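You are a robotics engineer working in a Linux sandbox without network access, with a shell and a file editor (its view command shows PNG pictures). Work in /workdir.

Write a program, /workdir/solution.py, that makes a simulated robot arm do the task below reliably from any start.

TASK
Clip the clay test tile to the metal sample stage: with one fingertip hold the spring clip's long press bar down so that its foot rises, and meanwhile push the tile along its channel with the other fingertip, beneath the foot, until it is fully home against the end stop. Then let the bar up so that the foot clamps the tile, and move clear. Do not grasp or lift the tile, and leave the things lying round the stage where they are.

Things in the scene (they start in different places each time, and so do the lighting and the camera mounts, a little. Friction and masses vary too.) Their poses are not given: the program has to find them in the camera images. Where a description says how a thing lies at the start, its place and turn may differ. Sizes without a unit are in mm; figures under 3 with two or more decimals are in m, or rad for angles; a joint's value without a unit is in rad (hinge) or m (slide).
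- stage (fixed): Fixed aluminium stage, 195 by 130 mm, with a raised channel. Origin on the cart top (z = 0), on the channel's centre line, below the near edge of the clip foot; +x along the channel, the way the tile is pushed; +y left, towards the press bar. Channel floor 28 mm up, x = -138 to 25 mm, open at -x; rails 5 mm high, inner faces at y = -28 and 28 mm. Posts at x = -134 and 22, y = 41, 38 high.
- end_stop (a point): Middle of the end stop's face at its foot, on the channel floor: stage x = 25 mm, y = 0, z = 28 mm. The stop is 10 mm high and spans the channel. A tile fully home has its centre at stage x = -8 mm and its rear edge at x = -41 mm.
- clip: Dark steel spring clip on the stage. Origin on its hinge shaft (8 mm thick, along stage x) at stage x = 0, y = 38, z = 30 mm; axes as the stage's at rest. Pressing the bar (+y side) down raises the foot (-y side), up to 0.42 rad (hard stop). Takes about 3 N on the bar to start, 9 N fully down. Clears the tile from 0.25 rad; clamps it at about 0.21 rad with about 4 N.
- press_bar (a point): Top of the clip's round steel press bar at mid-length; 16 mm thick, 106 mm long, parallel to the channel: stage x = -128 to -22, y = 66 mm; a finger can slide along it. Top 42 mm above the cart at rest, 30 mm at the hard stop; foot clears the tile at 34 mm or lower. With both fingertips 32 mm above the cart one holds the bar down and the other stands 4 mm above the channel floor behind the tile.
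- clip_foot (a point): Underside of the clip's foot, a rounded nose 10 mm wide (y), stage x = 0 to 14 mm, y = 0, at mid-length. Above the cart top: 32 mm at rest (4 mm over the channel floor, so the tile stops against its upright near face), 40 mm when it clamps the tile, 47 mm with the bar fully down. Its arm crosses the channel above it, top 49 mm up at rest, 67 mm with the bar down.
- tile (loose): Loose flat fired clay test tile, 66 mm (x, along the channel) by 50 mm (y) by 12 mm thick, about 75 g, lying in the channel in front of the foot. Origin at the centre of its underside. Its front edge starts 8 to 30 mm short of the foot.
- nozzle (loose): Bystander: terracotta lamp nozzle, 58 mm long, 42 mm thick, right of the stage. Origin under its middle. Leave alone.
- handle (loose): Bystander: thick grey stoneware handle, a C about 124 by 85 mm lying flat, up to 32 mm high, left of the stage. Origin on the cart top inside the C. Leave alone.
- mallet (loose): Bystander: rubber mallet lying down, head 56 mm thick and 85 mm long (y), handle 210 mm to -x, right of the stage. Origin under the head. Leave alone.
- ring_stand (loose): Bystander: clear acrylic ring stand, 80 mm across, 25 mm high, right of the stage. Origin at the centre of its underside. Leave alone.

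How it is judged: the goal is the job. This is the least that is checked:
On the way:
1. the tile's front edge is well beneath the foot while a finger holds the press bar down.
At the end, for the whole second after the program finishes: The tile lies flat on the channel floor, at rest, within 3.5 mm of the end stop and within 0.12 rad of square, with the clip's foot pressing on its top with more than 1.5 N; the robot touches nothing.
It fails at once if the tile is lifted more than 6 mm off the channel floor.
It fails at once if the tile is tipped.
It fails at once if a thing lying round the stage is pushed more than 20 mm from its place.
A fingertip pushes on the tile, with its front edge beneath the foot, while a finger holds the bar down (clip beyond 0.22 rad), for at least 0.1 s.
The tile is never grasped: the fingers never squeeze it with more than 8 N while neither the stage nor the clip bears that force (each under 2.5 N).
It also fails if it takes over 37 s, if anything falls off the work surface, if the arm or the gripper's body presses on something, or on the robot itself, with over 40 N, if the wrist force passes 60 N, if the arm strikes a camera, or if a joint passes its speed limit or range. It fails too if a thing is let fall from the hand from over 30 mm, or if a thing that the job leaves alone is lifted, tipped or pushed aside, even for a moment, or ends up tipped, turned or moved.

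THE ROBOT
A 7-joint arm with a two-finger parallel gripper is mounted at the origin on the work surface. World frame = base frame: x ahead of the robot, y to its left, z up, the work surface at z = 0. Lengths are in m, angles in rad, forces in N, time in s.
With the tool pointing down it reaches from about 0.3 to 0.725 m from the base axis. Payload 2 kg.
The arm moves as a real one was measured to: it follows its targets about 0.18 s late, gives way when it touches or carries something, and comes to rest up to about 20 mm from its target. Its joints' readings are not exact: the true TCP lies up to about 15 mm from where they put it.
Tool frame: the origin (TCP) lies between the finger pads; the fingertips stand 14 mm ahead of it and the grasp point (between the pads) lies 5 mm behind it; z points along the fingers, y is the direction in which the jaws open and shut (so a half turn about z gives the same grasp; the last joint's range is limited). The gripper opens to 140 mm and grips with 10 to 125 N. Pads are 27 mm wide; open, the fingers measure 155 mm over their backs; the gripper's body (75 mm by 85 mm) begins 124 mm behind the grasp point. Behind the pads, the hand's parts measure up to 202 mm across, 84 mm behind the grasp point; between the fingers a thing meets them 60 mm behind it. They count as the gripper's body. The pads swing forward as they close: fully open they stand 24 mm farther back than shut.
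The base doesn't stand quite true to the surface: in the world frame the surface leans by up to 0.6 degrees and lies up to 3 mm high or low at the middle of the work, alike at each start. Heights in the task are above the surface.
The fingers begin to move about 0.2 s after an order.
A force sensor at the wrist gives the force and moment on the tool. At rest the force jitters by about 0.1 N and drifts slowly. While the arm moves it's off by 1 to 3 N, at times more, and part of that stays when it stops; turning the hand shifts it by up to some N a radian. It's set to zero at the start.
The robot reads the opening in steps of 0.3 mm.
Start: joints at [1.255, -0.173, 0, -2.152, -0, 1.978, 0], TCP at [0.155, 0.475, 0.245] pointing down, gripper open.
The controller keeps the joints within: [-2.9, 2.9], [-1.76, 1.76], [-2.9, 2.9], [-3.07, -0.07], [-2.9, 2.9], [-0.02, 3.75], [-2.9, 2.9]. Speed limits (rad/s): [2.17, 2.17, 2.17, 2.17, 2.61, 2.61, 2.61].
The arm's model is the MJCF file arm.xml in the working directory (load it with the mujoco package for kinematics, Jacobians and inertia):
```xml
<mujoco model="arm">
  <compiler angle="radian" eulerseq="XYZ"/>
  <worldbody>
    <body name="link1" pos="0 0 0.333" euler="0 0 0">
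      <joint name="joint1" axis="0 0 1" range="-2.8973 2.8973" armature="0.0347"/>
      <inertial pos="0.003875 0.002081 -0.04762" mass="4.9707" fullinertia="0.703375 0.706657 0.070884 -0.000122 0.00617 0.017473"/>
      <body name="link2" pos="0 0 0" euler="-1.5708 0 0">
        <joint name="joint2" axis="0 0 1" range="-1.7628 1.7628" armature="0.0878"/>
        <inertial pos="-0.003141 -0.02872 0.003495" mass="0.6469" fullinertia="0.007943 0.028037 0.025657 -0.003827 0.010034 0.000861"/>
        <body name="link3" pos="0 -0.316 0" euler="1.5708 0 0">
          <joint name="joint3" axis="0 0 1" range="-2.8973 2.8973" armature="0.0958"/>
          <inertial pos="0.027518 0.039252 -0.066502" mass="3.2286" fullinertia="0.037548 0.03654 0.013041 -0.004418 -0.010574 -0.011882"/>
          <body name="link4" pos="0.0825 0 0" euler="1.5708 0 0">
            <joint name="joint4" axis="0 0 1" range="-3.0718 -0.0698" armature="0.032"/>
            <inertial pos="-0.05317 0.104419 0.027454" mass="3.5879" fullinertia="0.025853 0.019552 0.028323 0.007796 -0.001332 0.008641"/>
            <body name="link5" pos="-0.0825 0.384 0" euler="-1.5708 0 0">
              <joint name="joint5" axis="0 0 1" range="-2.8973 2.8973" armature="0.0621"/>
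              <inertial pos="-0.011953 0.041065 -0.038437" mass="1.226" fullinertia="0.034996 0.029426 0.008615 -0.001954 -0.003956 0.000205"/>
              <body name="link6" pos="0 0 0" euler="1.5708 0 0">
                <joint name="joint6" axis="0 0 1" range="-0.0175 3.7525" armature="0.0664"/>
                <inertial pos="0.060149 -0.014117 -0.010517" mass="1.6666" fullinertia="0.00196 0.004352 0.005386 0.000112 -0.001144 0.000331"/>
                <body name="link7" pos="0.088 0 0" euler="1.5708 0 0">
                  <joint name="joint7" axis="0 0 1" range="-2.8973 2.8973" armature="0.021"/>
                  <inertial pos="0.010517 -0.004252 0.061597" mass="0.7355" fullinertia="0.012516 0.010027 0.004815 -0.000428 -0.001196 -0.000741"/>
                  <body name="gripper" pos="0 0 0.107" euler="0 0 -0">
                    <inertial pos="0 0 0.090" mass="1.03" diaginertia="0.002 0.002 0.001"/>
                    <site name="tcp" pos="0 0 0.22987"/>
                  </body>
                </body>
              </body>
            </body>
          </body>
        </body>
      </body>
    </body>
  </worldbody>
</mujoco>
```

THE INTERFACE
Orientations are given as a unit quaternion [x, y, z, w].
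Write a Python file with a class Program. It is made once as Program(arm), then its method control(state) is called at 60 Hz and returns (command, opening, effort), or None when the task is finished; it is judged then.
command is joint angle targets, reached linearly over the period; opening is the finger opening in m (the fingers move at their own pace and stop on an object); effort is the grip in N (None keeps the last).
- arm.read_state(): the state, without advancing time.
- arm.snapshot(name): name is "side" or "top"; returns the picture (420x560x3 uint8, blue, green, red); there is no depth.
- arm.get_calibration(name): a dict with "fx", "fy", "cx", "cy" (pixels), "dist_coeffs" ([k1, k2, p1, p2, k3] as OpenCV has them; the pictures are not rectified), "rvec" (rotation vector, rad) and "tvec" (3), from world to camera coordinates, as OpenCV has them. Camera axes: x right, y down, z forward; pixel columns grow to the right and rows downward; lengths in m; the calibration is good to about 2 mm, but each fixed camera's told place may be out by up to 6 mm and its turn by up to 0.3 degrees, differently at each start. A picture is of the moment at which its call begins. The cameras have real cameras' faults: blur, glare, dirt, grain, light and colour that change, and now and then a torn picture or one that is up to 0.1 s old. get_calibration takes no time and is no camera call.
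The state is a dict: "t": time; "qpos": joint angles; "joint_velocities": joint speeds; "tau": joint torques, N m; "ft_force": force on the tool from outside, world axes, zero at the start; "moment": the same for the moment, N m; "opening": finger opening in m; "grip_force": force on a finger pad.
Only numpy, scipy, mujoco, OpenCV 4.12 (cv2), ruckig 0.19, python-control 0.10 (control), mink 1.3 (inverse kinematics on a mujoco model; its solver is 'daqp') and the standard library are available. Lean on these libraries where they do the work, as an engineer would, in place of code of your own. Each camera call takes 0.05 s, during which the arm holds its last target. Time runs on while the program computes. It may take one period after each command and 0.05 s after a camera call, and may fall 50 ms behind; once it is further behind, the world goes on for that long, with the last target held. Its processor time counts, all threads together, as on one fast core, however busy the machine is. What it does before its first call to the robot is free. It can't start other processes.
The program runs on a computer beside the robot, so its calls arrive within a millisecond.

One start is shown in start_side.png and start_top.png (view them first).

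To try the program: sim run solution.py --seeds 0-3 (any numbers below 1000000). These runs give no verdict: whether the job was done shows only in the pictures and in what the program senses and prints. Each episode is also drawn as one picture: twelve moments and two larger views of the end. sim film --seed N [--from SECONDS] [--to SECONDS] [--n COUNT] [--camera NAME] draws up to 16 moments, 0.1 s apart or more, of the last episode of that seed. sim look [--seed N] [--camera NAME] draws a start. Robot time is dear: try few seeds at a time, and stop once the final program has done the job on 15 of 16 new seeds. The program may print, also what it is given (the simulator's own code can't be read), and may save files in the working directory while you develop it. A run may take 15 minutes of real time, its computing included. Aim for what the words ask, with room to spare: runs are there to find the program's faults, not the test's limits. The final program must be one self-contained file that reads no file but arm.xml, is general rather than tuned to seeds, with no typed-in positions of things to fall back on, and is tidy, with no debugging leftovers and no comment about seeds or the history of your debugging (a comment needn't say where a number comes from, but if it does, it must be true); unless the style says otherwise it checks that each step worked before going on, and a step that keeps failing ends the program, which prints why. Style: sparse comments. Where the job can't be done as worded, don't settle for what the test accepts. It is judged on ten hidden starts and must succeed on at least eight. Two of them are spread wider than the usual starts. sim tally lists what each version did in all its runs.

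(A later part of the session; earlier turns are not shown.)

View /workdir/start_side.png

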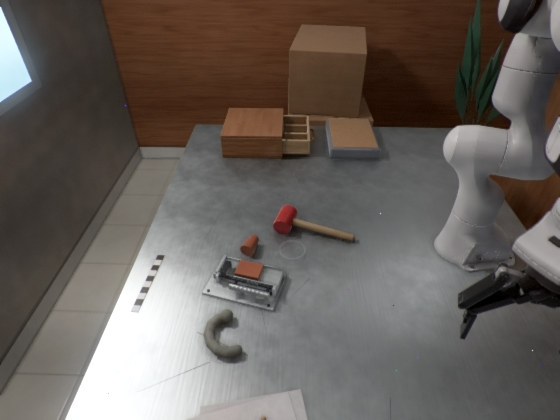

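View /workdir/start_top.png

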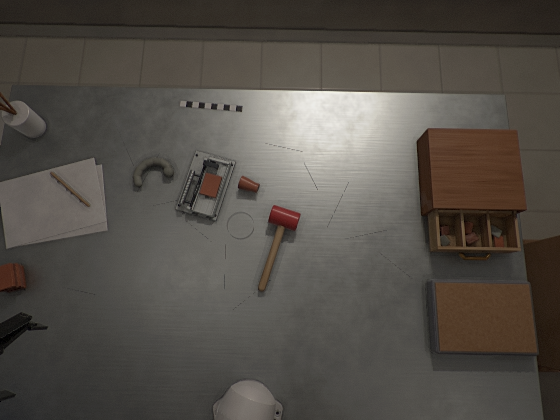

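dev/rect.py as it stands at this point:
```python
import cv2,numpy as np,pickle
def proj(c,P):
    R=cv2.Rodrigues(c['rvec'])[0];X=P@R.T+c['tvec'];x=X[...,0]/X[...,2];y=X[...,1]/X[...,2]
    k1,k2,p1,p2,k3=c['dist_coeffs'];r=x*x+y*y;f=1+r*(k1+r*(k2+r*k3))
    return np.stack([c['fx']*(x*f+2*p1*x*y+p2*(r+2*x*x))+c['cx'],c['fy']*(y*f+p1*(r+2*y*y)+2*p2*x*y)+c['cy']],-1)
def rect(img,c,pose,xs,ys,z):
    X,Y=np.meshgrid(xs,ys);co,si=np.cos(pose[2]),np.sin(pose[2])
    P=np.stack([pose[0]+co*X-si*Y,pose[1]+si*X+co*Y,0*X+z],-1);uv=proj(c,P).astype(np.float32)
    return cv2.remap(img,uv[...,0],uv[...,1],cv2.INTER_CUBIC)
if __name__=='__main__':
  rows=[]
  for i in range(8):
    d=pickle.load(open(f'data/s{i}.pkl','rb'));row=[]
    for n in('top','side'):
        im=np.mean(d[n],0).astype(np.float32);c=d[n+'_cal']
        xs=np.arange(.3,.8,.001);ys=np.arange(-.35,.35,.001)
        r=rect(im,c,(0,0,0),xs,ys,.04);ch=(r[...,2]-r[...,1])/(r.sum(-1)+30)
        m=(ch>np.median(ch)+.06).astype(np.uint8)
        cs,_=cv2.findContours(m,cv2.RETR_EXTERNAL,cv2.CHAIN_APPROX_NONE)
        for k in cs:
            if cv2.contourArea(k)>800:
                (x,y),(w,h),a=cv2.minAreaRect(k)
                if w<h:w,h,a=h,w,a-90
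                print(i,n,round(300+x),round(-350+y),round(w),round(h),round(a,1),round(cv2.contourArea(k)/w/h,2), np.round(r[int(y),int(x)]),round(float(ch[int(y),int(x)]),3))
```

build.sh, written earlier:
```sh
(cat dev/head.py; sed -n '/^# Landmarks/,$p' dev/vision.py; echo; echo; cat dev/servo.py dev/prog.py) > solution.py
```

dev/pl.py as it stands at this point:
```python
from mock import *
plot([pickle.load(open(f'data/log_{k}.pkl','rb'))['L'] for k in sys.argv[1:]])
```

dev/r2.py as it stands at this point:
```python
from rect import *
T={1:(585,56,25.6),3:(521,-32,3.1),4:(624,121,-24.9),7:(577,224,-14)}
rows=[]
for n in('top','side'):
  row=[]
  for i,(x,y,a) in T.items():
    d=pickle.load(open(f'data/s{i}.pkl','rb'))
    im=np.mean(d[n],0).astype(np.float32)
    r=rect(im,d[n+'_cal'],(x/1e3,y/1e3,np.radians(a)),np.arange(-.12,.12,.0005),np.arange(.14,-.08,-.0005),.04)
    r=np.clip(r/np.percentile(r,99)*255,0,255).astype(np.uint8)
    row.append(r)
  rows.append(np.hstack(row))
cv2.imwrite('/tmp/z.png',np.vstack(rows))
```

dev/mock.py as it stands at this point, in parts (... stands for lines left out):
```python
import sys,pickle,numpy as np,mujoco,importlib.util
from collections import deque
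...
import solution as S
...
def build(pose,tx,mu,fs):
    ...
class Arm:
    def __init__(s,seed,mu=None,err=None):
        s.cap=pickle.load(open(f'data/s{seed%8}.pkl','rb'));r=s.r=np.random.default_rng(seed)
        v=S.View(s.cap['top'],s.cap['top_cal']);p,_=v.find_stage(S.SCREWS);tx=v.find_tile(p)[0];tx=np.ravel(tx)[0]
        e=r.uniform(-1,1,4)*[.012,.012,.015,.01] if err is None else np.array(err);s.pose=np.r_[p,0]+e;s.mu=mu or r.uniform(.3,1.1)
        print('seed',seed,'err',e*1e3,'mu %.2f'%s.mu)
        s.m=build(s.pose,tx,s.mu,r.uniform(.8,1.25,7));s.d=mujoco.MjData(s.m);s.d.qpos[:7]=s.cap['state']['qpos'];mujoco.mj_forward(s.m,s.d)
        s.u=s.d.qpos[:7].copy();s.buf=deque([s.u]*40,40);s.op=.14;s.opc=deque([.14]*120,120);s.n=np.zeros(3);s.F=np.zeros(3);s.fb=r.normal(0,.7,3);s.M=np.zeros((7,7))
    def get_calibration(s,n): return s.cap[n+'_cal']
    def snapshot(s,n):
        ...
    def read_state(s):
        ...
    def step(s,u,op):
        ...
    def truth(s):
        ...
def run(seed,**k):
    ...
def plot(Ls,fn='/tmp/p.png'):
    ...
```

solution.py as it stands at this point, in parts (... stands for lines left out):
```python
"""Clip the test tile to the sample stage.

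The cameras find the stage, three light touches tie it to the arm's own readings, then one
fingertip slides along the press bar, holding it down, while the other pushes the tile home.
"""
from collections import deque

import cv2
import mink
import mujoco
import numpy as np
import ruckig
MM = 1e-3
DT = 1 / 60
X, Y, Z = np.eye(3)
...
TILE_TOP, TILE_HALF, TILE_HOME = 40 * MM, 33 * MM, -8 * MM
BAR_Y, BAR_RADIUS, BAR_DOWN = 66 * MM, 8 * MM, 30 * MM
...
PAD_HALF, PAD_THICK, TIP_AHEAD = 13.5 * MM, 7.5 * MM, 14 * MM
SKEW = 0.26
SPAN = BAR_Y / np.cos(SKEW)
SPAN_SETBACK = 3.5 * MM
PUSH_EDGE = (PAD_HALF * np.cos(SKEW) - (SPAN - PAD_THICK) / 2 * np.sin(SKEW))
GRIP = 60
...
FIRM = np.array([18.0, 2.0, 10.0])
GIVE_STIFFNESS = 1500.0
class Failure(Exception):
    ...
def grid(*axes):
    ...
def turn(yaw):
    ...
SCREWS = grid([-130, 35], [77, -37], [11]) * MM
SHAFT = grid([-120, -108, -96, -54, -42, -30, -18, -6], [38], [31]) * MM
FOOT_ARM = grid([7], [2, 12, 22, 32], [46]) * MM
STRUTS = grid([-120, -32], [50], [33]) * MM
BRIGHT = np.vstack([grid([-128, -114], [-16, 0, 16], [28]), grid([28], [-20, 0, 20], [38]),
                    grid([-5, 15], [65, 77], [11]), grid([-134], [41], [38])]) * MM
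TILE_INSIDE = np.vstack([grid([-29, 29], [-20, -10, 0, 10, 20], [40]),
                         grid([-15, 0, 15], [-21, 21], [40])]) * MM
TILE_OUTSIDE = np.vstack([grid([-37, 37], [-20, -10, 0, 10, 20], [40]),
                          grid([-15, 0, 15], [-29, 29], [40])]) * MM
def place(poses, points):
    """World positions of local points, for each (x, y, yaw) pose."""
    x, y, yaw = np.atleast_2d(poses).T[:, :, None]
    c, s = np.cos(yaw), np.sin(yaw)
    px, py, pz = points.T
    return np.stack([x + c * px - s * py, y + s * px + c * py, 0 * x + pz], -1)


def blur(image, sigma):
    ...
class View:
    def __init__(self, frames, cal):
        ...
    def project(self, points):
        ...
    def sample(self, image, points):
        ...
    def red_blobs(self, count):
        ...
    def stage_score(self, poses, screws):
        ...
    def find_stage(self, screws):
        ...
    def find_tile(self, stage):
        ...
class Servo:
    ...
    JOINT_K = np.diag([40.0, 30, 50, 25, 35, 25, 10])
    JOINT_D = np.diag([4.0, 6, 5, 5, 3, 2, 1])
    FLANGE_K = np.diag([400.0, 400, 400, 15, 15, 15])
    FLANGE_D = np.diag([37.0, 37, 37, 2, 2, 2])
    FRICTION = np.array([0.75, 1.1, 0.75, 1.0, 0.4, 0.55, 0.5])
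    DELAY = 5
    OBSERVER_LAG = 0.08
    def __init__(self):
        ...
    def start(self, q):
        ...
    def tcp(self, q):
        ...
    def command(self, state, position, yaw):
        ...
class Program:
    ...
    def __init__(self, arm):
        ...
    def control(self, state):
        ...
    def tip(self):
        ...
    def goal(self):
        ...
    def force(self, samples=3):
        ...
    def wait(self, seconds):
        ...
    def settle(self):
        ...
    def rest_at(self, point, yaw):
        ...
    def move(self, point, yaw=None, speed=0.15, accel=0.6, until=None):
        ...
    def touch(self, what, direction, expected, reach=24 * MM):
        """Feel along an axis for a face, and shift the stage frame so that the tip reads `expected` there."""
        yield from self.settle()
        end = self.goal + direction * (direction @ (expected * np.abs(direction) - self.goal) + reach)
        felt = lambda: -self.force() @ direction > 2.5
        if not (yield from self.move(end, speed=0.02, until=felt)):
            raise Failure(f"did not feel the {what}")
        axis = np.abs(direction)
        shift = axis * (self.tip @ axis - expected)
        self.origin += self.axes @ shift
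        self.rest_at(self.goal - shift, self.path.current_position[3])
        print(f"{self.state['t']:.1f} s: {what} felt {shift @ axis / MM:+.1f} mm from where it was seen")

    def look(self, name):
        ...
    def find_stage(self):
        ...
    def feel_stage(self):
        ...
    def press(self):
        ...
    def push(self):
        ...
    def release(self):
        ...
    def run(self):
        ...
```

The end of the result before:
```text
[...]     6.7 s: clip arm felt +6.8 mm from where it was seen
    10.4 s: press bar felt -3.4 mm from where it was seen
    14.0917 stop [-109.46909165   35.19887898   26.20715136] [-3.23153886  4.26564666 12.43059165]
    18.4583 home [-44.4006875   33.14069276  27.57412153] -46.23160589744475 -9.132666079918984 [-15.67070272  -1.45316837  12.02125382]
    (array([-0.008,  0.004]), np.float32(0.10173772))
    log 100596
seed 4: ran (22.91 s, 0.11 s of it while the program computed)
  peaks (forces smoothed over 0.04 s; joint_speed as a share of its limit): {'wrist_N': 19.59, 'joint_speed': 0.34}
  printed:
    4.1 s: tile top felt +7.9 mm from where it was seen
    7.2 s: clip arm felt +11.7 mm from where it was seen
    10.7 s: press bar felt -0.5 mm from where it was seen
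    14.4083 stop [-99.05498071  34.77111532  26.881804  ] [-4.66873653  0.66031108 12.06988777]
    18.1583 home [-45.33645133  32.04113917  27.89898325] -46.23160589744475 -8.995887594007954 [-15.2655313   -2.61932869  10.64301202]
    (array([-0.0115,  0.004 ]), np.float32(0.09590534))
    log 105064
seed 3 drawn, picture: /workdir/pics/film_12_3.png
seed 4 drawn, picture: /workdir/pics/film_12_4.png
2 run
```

```bash
cd /workdir; python dev/pl.py 100596 105064; sim film --seed 4 --from 12 --to 22 --n 12
cat > dev/endpics.py <<'E'
import sys,pickle,numpy as np,cv2
sys.path.insert(0,'.');import solution as S
rows=[]
for k in sys.argv[1:]:
    d=pickle.load(open(f'data/log_{k}.pkl','rb'));P=[p[2] for p in d['pics'] if p[1]=='side']
    v=S.View(P[:3],d['cal']['side']);pose,_=v.find_stage(S.SCREWS[::2]);u,w=v.project(S.place(pose,np.array([[-.05,.02,.03]])));u,w=int(u[0,0]),int(w[0,0])
    I=[np.mean(p,0)[w-40:w+32,u-54:u+54] for p in(P[:3],P[-3:])];g=255/np.percentile(I[0],99.5)
    rows.append(np.hstack([cv2.resize(np.clip(i*g,0,255).astype(np.uint8),None,fx=4.5,fy=4.5,interpolation=cv2.INTER_CUBIC) for i in I]));cv2.putText(rows[-1],k,(5,20),0,.7,(0,255,0),2)
if len(rows)%2:rows.append(rows[0]*0)
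cv2.imwrite('/tmp/z.png',np.vstack([np.hstack(rows[i:i+2]) for i in range(0,len(rows),2)]))
E
python dev/endpics.py 100596 105064
```

View /tmp/p.png

View /tmp/z.png

```text
picture: /workdir/pics/part_0_4.png
```

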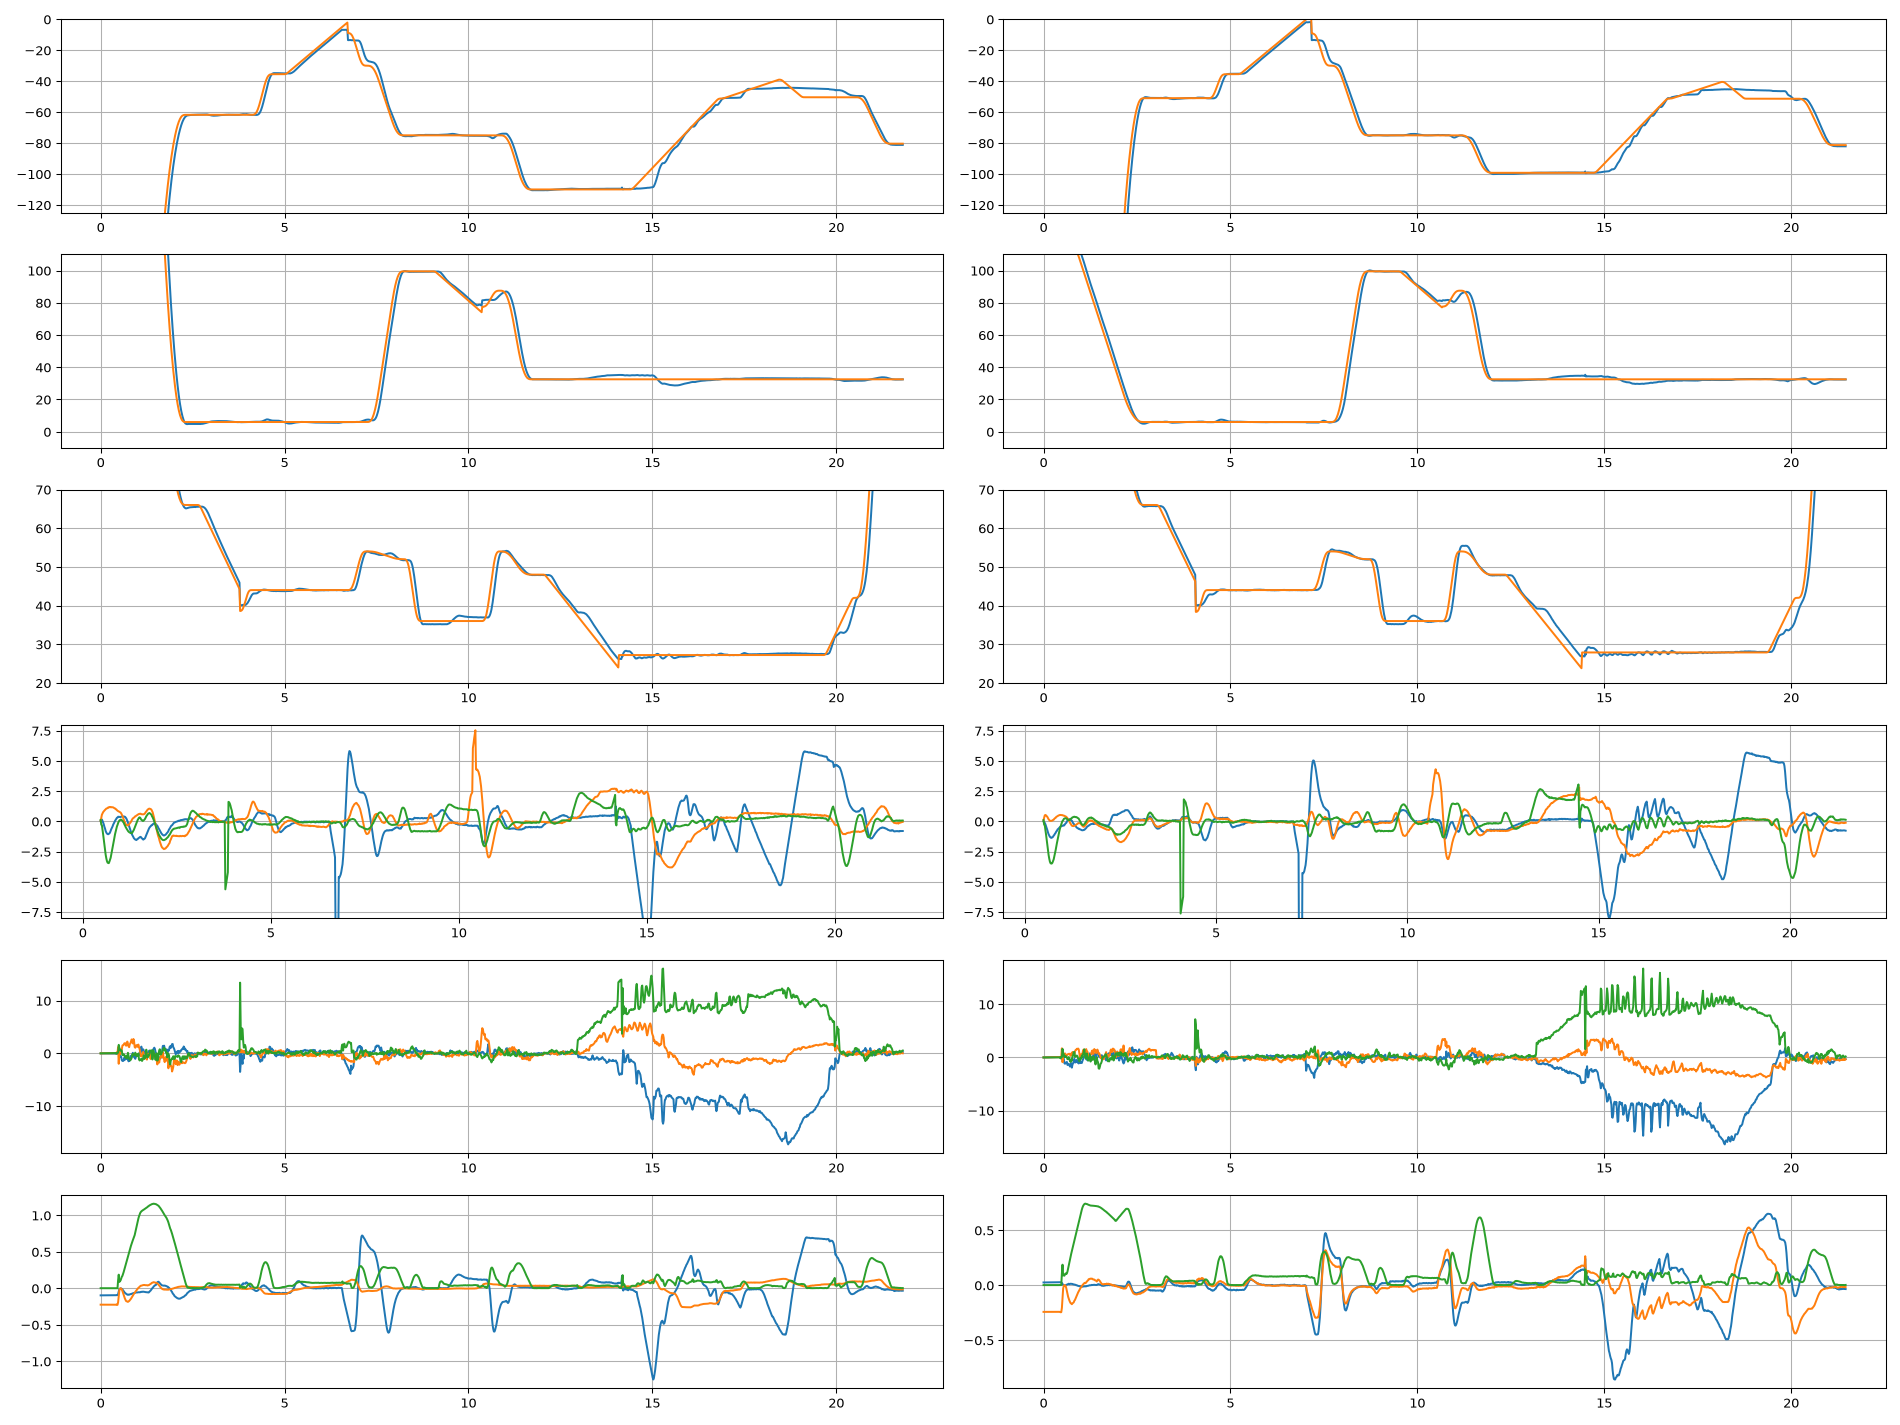

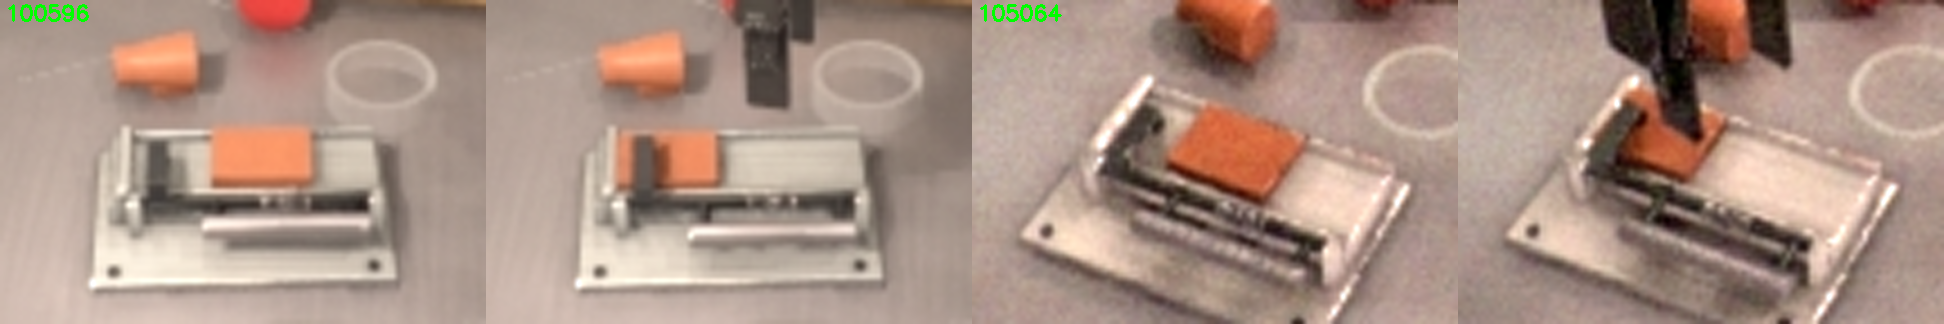

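```bash
cd /workdir; cat > solution.py <<'E'
"""Clip the test tile to the sample stage.

The cameras find the stage, three light touches tie it to the arm's own readings, then one
fingertip slides along the press bar, holding it down, while the other pushes the tile home.
"""
from collections import deque

import cv2
import mink
import mujoco
import numpy as np
import ruckig

MM = 1e-3
DT = 1 / 60
X, Y, Z = np.eye(3)
LAST_TRY_AT = 24.0

# Stage frame.
TILE_TOP, TILE_HALF, TILE_HOME = 40 * MM, 33 * MM, -8 * MM
BAR_MID, BAR_Y, BAR_RADIUS = -75 * MM, 66 * MM, 8 * MM
BAR_UP, BAR_CLAMPING, BAR_DOWN = 42 * MM, 36 * MM, 30 * MM
BAR_ROLL = 2.5 * MM  # the turning bar carries the fingertip this far to the left
OVERHEAD = 55 * MM

# The hand is skewed for the push, which widens the fingertip's footing across the round bar.
PAD_HALF, PAD_THICK, TIP_AHEAD = 13.5 * MM, 7.5 * MM, 14 * MM
SKEW = 0.26
OPENING = BAR_Y / np.cos(SKEW) - PAD_THICK
SETBACK = 3.5 * MM  # of the fingertips at that opening
PUSH_EDGE = PAD_HALF * np.cos(SKEW) - OPENING / 2 * np.sin(SKEW)
GRIP = 60

# Beyond these forces (stage x, y, z) the hand gives way like a spring.
FIRM = np.array([20.0, 2.0, 10.0])
GIVE_STIFFNESS = 1500.0


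class Failure(Exception):
    pass


def grid(*axes):
    return np.stack(np.meshgrid(*axes, indexing="ij"), -1).reshape(-1, len(axes)).astype(float)


def turn(yaw):
    return mink.SO3.from_z_radians(yaw).as_matrix()


def place(poses, points):
    """World positions of local points, for each (x, y, yaw) pose."""
    x, y, yaw = np.atleast_2d(poses).T[:, :, None]
    c, s = np.cos(yaw), np.sin(yaw)
    px, py, pz = points.T
    return np.stack([x + c * px - s * py, y + s * px + c * py, np.zeros_like(x) + pz], -1)


def blur(image, sigma):
    return cv2.GaussianBlur(image, (0, 0), sigma)


# Landmarks in the stage's and the tile's frames. The side camera sees only the left screws.
SCREWS = {"top": grid([-130, 35], [77, -37], [11]) * MM, "side": grid([-130, 35], [77], [11]) * MM}
DARK_CLIP = np.vstack([grid([-120, -108, -96, -54, -42, -30, -18, -6], [38], [31]),
                       grid([7], [2, 12, 22, 32], [46]), grid([-120, -32], [50], [33])]) * MM
BARE_METAL = np.vstack([grid([-128, -114], [-16, 0, 16], [28]), grid([28], [-20, 0, 20], [38]),
                        grid([-5, 15], [65, 77], [11]), grid([-134], [41], [38])]) * MM
TILE_INSIDE = np.vstack([grid([-30, 30], [-20, -10, 0, 10, 20], [40]), grid([-20, 0], [-22, 22], [40])]) * MM
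TILE_OUTSIDE = np.vstack([grid([-36, 36], [-20, -10, 0, 10, 20], [40]), grid([-20, 0], [-28, 28], [40])]) * MM


class View:
    def __init__(self, name, frames, cal):
        self.screws, self.cal = SCREWS[name], cal
        self.rot = cv2.Rodrigues(np.asarray(cal["rvec"], float))[0]
        image = np.median(frames, 0).astype(np.float32)
        grey = np.log(image.mean(2) + 8)
        self.spots = np.tanh((blur(grey, 2.2) - blur(grey, 0.8)) / 0.4)
        self.dark = np.tanh((blur(grey, 5) - blur(grey, 1.0)) / 0.3)
        soft = blur(image, 0.7)
        self.red = (soft[..., 2] - soft[..., 0]) / (soft.sum(2) + 30)

    def project(self, points):
        c = self.cal
        p = points @ self.rot.T + c["tvec"]
        x, y = p[..., 0] / p[..., 2], p[..., 1] / p[..., 2]
        k1, k2, p1, p2, k3 = c["dist_coeffs"]
        r = x * x + y * y
        f = 1 + r * (k1 + r * (k2 + r * k3))
        u = c["fx"] * (x * f + 2 * p1 * x * y + p2 * (r + 2 * x * x)) + c["cx"]
        v = c["fy"] * (y * f + p1 * (r + 2 * y * y) + 2 * p2 * x * y) + c["cy"]
        return u.astype(np.float32), v.astype(np.float32)

    def sample(self, image, points):
        return cv2.remap(image, *self.project(points), cv2.INTER_LINEAR, borderMode=cv2.BORDER_REPLICATE)

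    def mean_at(self, image, poses, points):
        return self.sample(image, place(poses, points)).mean(1)

    def red_blobs(self, count):
        xs, ys = np.arange(0.25, 0.85, 4 * MM), np.arange(-0.5, 0.5, 4 * MM)
        plan = grid(xs, ys, [TILE_TOP]).reshape(len(xs), len(ys), 3)
        red = self.sample(self.red, plan)
        blob = blur(red, 4) - blur(red, 10)
        peaks = np.argwhere(blob == cv2.dilate(blob, np.ones((11, 11))))
        best = peaks[np.argsort(-blob[tuple(peaks.T)])[:count]]
        return plan[tuple(best.T)][:, :2]

    def stage_score(self, poses, screw_weight=1):
        return (self.mean_at(self.dark, poses, DARK_CLIP) - self.mean_at(self.dark, poses, BARE_METAL)
                + screw_weight * self.mean_at(self.spots, poses, self.screws))

    def find_stage(self):
        """Try every reddish blob as the tile. Returns the best (x, y, yaw) and its score."""
        dx, dy, yaw = grid(np.arange(-78, -30, 3.5) * MM, np.arange(-7, 8, 3.5) * MM,
                           np.radians(np.arange(-100, 100, 2.5))).T
        around = np.stack([dy * np.sin(yaw) - dx * np.cos(yaw), -dx * np.sin(yaw) - dy * np.cos(yaw), yaw], 1)
        poses = [np.append(blob, 0) + around for blob in self.red_blobs(8)]
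        pose = np.vstack(poses)[np.argmax([self.stage_score(p) for p in poses])]
        for span in (4, 1):
            poses = pose + grid(*[np.linspace(-span, span, 11)] * 3) * [MM, MM, 0.012]
            pose = poses[self.stage_score(poses, screw_weight=3).argmax()]
        return pose, self.stage_score(pose)[0]

    def find_tile(self, stage):
        """The tile centre's stage x, and the colour contrast across its outline."""
        local = grid(np.arange(-80, 5, 0.25) * MM, np.arange(-5, 5.1) * MM, [0])
        poses = place(stage, local)[0] + stage[2] * Z
        edge = self.mean_at(self.red, poses, TILE_INSIDE) - self.mean_at(self.red, poses, TILE_OUTSIDE)
        return local[edge.argmax(), 0], edge.max()


E
cat dev/servo.py >> solution.py
cat >> solution.py <<'E'
class Program:
    """Paths are (x, y, z, yaw) of the point between the shut fingertips, in the stage frame."""

    def __init__(self, arm):
        self.arm = arm
        self.servo = Servo()
        self.planner = ruckig.Ruckig(4, DT)
        self.path, self.sample = ruckig.InputParameter(4), ruckig.OutputParameter(4)
        self.path.synchronization = ruckig.Synchronization.Phase
        self.forces = deque(maxlen=30)
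        self.tare, self.give = np.zeros((2, 3))
        self.opening = 0.0
        self.steps = self.run()

    def control(self, state):
        self.state = state
        self.forces.append(state["ft_force"])
        try:
            next(self.steps)
        except StopIteration:
            return None
        except Failure as why:
            self.say(f"stopped: {why}")
            return None
        force = self.force(8)
        self.give += ((force - np.clip(force, -FIRM, FIRM)) / GIVE_STIFFNESS - self.give) * DT / 0.1
        tcp = self.origin + self.axes @ (self.goal + self.give) + TIP_AHEAD * Z
        return self.servo.command(state, tcp, self.heading + self.yaw), self.opening, GRIP

    def say(self, text):
        print(f"{self.state['t']:.1f} s: {text}")

    @property
    def tip(self):
        tcp, rot = self.servo.tcp(self.state["qpos"])
        return self.axes.T @ (tcp + TIP_AHEAD * rot[:, 2] - self.origin)

    @property
    def goal(self):
        return np.array(self.path.current_position[:3])

    @property
    def yaw(self):
        return self.path.current_position[3]

    def force(self, samples=3):
        return self.axes.T @ (np.mean(list(self.forces)[-samples:], 0) - self.tare)

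    def wait(self, seconds):
        for _ in range(round(seconds / DT)):
            yield

    def zero_force(self):
        yield from self.wait(0.35)
        self.tare = np.mean(list(self.forces)[-10:], 0)

    def rest_at(self, point, yaw):
        self.path.current_position = [*point, yaw]
        self.path.current_velocity = self.path.current_acceleration = [0.0] * 4

    def move(self, x=None, y=None, z=None, yaw=None, speed=0.15, accel=0.6, until=None):
        """Straight move in the given coordinates; returns True if `until` cut it short."""
        path = self.path
        path.target_position = [a if b is None else b for a, b in zip(path.current_position, (x, y, z, yaw))]
        path.max_velocity = [speed] * 3 + [1.0]
        path.max_acceleration = [accel] * 3 + [2.0]
        path.max_jerk = [8 * accel] * 3 + [16.0]
        result = ruckig.Result.Working
        while result == ruckig.Result.Working:
            if until and until():
                self.rest_at(self.goal, self.yaw)
                return True
            result = self.planner.update(path, self.sample)
            self.sample.pass_to_input(path)
            yield
        return False

    def look(self):
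        return {name: View(name, [self.arm.snapshot(name) for _ in range(3)], self.arm.get_calibration(name))
                for name in SCREWS}

    def see_tile(self, views):
        places, contrast = np.array([views[name].find_tile(pose) for name, pose in self.fits.items()]).T
        if contrast.max() < 0.025:
            return None
        return np.average(places, weights=np.maximum(contrast, 0) ** 2)

    def find_stage(self):
        for _ in range(3):
            views = self.look()
            fits = {name: view.find_stage() for name, view in views.items()}
            best, score = max(fits.values(), key=lambda fit: fit[1])
            self.fits = {name: pose for name, (pose, _) in fits.items()
                         if np.all(np.abs(pose - best) < [20 * MM, 20 * MM, 0.05])}
            self.tile = self.see_tile(views)
            if score > 1.1 and self.tile is not None:
                break
        else:
            raise Failure("the cameras do not show the stage with the tile in it")
        x, y, self.heading = np.mean(list(self.fits.values()), 0)
        self.origin, self.axes = np.array([x, y, 0]), turn(self.heading)
        self.say(f"stage at ({x:.3f}, {y:.3f}), turned {self.heading:.2f} rad, seen from {' and '.join(self.fits)}; "
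                 f"tile at {self.tile / MM:.1f} mm")

    def touch(self, what, direction, expected):
        """Feel along an axis for a face, and shift the stage frame so that the tip reads `expected` there."""
        axis = np.abs(direction)
        end = self.goal + axis * (expected - axis @ self.goal) + 26 * MM * direction
        yield from self.zero_force()
        while (yield from self.move(*end, speed=0.02, until=lambda: -self.force() @ direction > 2)):
            yield from self.wait(0.15)
            if -self.force(5) @ direction > 1.5:
                shift = axis * (self.tip @ axis - expected)
                self.origin += self.axes @ shift
                self.rest_at(self.goal - shift, self.yaw)
                self.say(f"{what} felt {shift @ axis / MM:+.1f} mm from where it was expected")
                return
        raise Failure(f"did not feel the {what}")

    def feel_height_and_length(self):
        yield from self.move(self.tile, 6 * MM, TILE_TOP + 26 * MM, 0, speed=0.4, accel=0.8)
        yield from self.touch("tile's top", -Z, TILE_TOP)
        yield from self.move(z=TILE_TOP + 4 * MM)
        yield from self.move(x=-PAD_HALF - 18 * MM)
        yield from self.touch("clip's arm", X, -PAD_HALF)
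        yield from self.move(x=-PAD_HALF - 16 * MM, z=OVERHEAD)

    def feel_bar(self):
        flank = BAR_Y + BAR_RADIUS + PAD_THICK
        self.opening = 0.0
        for gap in (16 * MM, 28 * MM):
            yield from self.move(BAR_MID, flank + gap, OVERHEAD, 0)
            yield from self.move(z=BAR_UP - 6 * MM, speed=0.04, until=lambda: self.force()[2] > 3)
            yield from self.wait(0.1)
            if self.force(5)[2] < 2:
                break
            yield from self.move(z=OVERHEAD)
        else:
            raise Failure("no room to come down beside the bar")
        yield from self.touch("bar's side", -Y, flank)
        yield from self.move(y=flank + 6 * MM, z=OVERHEAD)

    def press_bar(self):
        """Press the bar to its hard stop, then hold it 2 mm short of that."""
        self.opening = OPENING
        y = BAR_Y / 2 - 1 * MM
        yield from self.move(self.tile - TILE_HALF - 10 * MM - PUSH_EDGE, y - BAR_ROLL, BAR_UP + 4 * MM, -SKEW)
        yield from self.zero_force()
        stopped = lambda: self.force()[2] > 12
        yield from self.move(z=BAR_UP - SETBACK, speed=0.02, until=stopped)
        yield from self.move(y=y, z=BAR_DOWN - SETBACK, speed=0.015, until=stopped)
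        spring = self.force(10)[2]
        yield from self.move(z=BAR_DOWN - SETBACK - 10 * MM, speed=0.008, until=stopped)
        self.hard_stop = self.tip[2]
        height = self.hard_stop + SETBACK
        if spring < 3.5 or abs(height - BAR_DOWN) > 3.5 * MM:
            raise Failure(f"the bar did not go down (spring {spring:.1f} N, fingertips {height / MM:.1f} mm up)")
        yield from self.move(z=self.hard_stop + 2 * MM)
        yield from self.wait(0.2)
        self.say(f"bar down to {height / MM:.1f} mm, held with {self.force(8)[2]:.1f} N")

    def off_bar(self):
        return self.force(15)[2] < 3 or abs(self.tip[1] - self.goal[1]) > 8 * MM

    def push_tile(self):
        home = TILE_HOME - TILE_HALF - PUSH_EDGE
        jammed = yield from self.move(x=home - 4 * MM, speed=0.025,
                                      until=lambda: self.off_bar() or self.force(6)[0] < -20)
        drag, _, load = self.force(30)
        thrust = lambda: drag / load * self.force(6)[2] - self.force(6)[0]
        seated = not jammed and (yield from self.move(x=home + 18 * MM, speed=0.01,
                                                      until=lambda: self.off_bar() or thrust() > 5))
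        short = home - self.tip[0]
        if self.off_bar():
            raise Failure("the finger slipped off the bar")
        if not seated or short > 3 * MM:
            raise Failure(f"no end stop felt; the tile is {short / MM:.1f} mm short of home")
        self.say(f"tile pressed on the end stop with {thrust():.1f} N, {-short / MM:+.1f} mm from where expected")

    def back_off(self):
        """Take the pushing finger off the tile, so that it cannot drag the tile up."""
        clear = self.tip[0] - 2 * MM
        self.rest_at([self.tip[0], *self.goal[1:]], self.yaw)
        yield from self.move(x=clear - 20 * MM, speed=0.025, until=lambda: self.tip[0] < clear)

    def let_bar_up(self):
        """Halfway between the bar's clamping and rest heights the finger is free only if the foot is on the tile."""
        yield from self.move(z=self.hard_stop + (BAR_CLAMPING + BAR_UP) / 2 - BAR_DOWN, speed=0.012)
        yield from self.wait(0.4)
        load = self.force(8)[2]
        if load > 2.5:
            raise Failure("the foot did not come down on the tile")
        self.say(f"foot rests on the tile ({load:.1f} N left on the finger)")

    def clamp_tile(self):
        bar_felt = False
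        while True:
            try:
                if not bar_felt:
                    yield from self.feel_bar()
                bar_felt = False
                yield from self.press_bar()
                bar_felt = True
                try:
                    yield from self.push_tile()
                finally:
                    yield from self.back_off()
                yield from self.let_bar_up()
                return
            except Failure as why:
                if self.state["t"] > LAST_TRY_AT:
                    raise
                self.say(f"{why}; trying again")
                yield from self.move(z=OVERHEAD, speed=0.04)

    def check_tile(self):
        for _ in range(2):
            tile = self.see_tile(self.look())
            if tile is not None and abs(tile - TILE_HOME) < 3.5 * MM:
                self.say(f"done: tile seen {(TILE_HOME - tile) / MM:.1f} mm from the end stop")
                return
        raise Failure("the cameras do not show the tile at the end stop")

    def run(self):
        self.find_stage()
        q = self.state["qpos"]
        self.servo.start(q)
        rot = self.servo.tcp(q)[1]
        self.rest_at(self.tip, np.arctan2(rot[1, 0], rot[0, 0]) - self.heading)
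        start = self.goal
        try:
            yield from self.feel_height_and_length()
            yield from self.clamp_tile()
        except Failure:
            yield from self.move(z=2 * OVERHEAD, speed=0.08)
            raise
        yield from self.move(z=2 * OVERHEAD)
        if self.state["t"] < 33:  # back out of both cameras' way
            yield from self.move(*start, self.yaw + 0.5, speed=0.4, accel=0.8)
        yield from self.wait(0.2)
        self.check_tile()
E
echo 'cat solution.py dev/logtail.py > dev/logged.py' > dev/build.sh; sh dev/build.sh
sed -i "s/S.View(s.cap\['top'\],s.cap\['top_cal'\]);p,_=v.find_stage(S.SCREWS)/S.View('top',s.cap['top'],s.cap['top_cal']);p,_=v.find_stage()/" dev/mock.py
sed -i "s/S.View(P\[:3\],d\['cal'\]\['side'\]);pose,_=v.find_stage(S.SCREWS\[::2\])/S.View('side',P[:3],d['cal']['side']);pose,_=v.find_stage()/" dev/endpics.py
python dev/mock.py 0 3 9
cat > dev/hd.py <<'E'
from rect import *
import sys;sys.path.insert(0,'.');import solution as S
I=[]
for i in range(8):
    d=pickle.load(open(f'data/s{i}.pkl','rb'));v=S.View('top',d['top'],d['top_cal']);p,s=v.find_stage();v2=S.View('side',d['side'],d['side_cal']);p2,s2=v2.find_stage()
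    print(i,s,s2,v.find_tile(p),v2.find_tile(p2))
    r=rect(np.mean(d['top'],0).astype(np.float32),d['top_cal'],p,np.arange(-.2,.1,.0007),np.arange(.24,-.12,-.0007),.02);r=np.clip(r/np.percentile(r,99)*255,0,255).astype(np.uint8)
    f=lambda x,y:(int((x+200)/.7),int((240-y)/.7));cv2.rectangle(r,f(-88,90),f(-62,105),(0,255,0));cv2.rectangle(r,f(-90,75),f(-60,120),(0,0,255));I.append(r)
cv2.imwrite('/tmp/z.png',np.vstack([np.hstack(I[:4]),np.hstack(I[4:])]))
E
python dev/hd.py
```

View /tmp/p.png

View /tmp/z.png

```text
seed 0 err [  3.29  -5.53 -13.77  -9.67] mu 0.95
0.0 s: stage at (0.681, -0.030), turned -0.49 rad, seen from top and side; tile at -46.5 mm
5.1 s: tile's top felt -9.8 mm from where it was expected
8.1 s: clip's arm felt +10.4 mm from where it was expected
11.9 s: bar's side felt -1.9 mm from where it was expected
15.9 s: bar down to 30.2 mm, held with 8.0 N
19.0 s: tile pressed on the end stop with 5.2 N, +0.2 mm from where expected
21.0 s: foot rests on the tile (0.6 N left on the finger)
24.3 s: stopped: the cameras do not show the tile at the end stop
t 24.9 truth [  -8.2     0.31   33.94  241.15 -713.06  221.    232.58]
seed 3 err [-9.94 -6.32  9.04  1.64] mu 0.38
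0.0 s: stage at (0.582, -0.026), turned 0.08 rad, seen from top and side; tile at -61.3 mm
4.1 s: tile's top felt +1.5 mm from where it was expected
6.2 s: clip's arm felt -10.4 mm from where it was expected
10.3 s: bar's side felt -7.3 mm from where it was expected
14.2 s: bar down to 30.2 mm, held with 7.8 N
17.8 s: tile pressed on the end stop with 5.1 N, -0.4 mm from where expected
19.6 s: foot rests on the tile (0.3 N left on the finger)
22.6 s: stopped: the cameras do not show the tile at the end stop
t 23.2 truth [  -8.52    1.38   33.94  241.17 -391.63  566.95  232.57]
seed 9 err [ 8.89 -5.12  3.09  5.55] mu 0.87
0.0 s: stage at (0.639, 0.077), turned 0.45 rad, seen from top and side; tile at -56.6 mm
4.0 s: tile's top felt +5.5 mm from where it was expected
6.8 s: clip's arm felt +5.4 mm from where it was expected
10.8 s: bar's side felt -4.8 mm from where it was expected
14.7 s: bar down to 30.2 mm, held with 7.7 N
18.2 s: tile pressed on the end stop with 5.1 N, -0.1 mm from where expected
20.2 s: foot rests on the tile (-0.0 N left on the finger)
23.3 s: stopped: the cameras do not show the tile at the end stop
t 23.9 truth [  -8.18    1.9    33.94  241.2  -266.97  602.52  232.57]
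0 1.556359 1.9046619 (np.float64(-0.0445), np.float32(0.06879051)) (np.float64(-0.04775), np.float32(0.08893149))
1 1.8832358 1.6188904 (np.float64(-0.0575), np.float32(0.13593861)) (np.float64(-0.05525), np.float32(0.10873584))
2 2.3015826 1.8576648 (np.float64(-0.05), np.float32(0.150603)) (np.float64(-0.05325), np.float32(0.08890606))
3 2.1517768 1.9675896 (np.float64(-0.061), np.float32(0.13313706)) (np.float64(-0.0625), np.float32(0.09490009))
4 2.2351303 2.1249576 (np.float64(-0.05), np.float32(0.13936949)) (np.float64(-0.052000000000000005), np.float32(0.12645425))
5 1.9468931 1.7887812 (np.float64(-0.06325), np.float32(0.122466154)) (np.float64(-0.0625), np.float32(0.06482144))
6 2.1572285 2.0534248 (np.float64(-0.04075), np.float32(0.15844092)) (np.float64(-0.041), np.float32(0.12126652))
7 2.196847 1.9411787 (np.float64(-0.058), np.float32(0.1431305)) (np.float64(-0.0585), np.float32(0.10178338))
```

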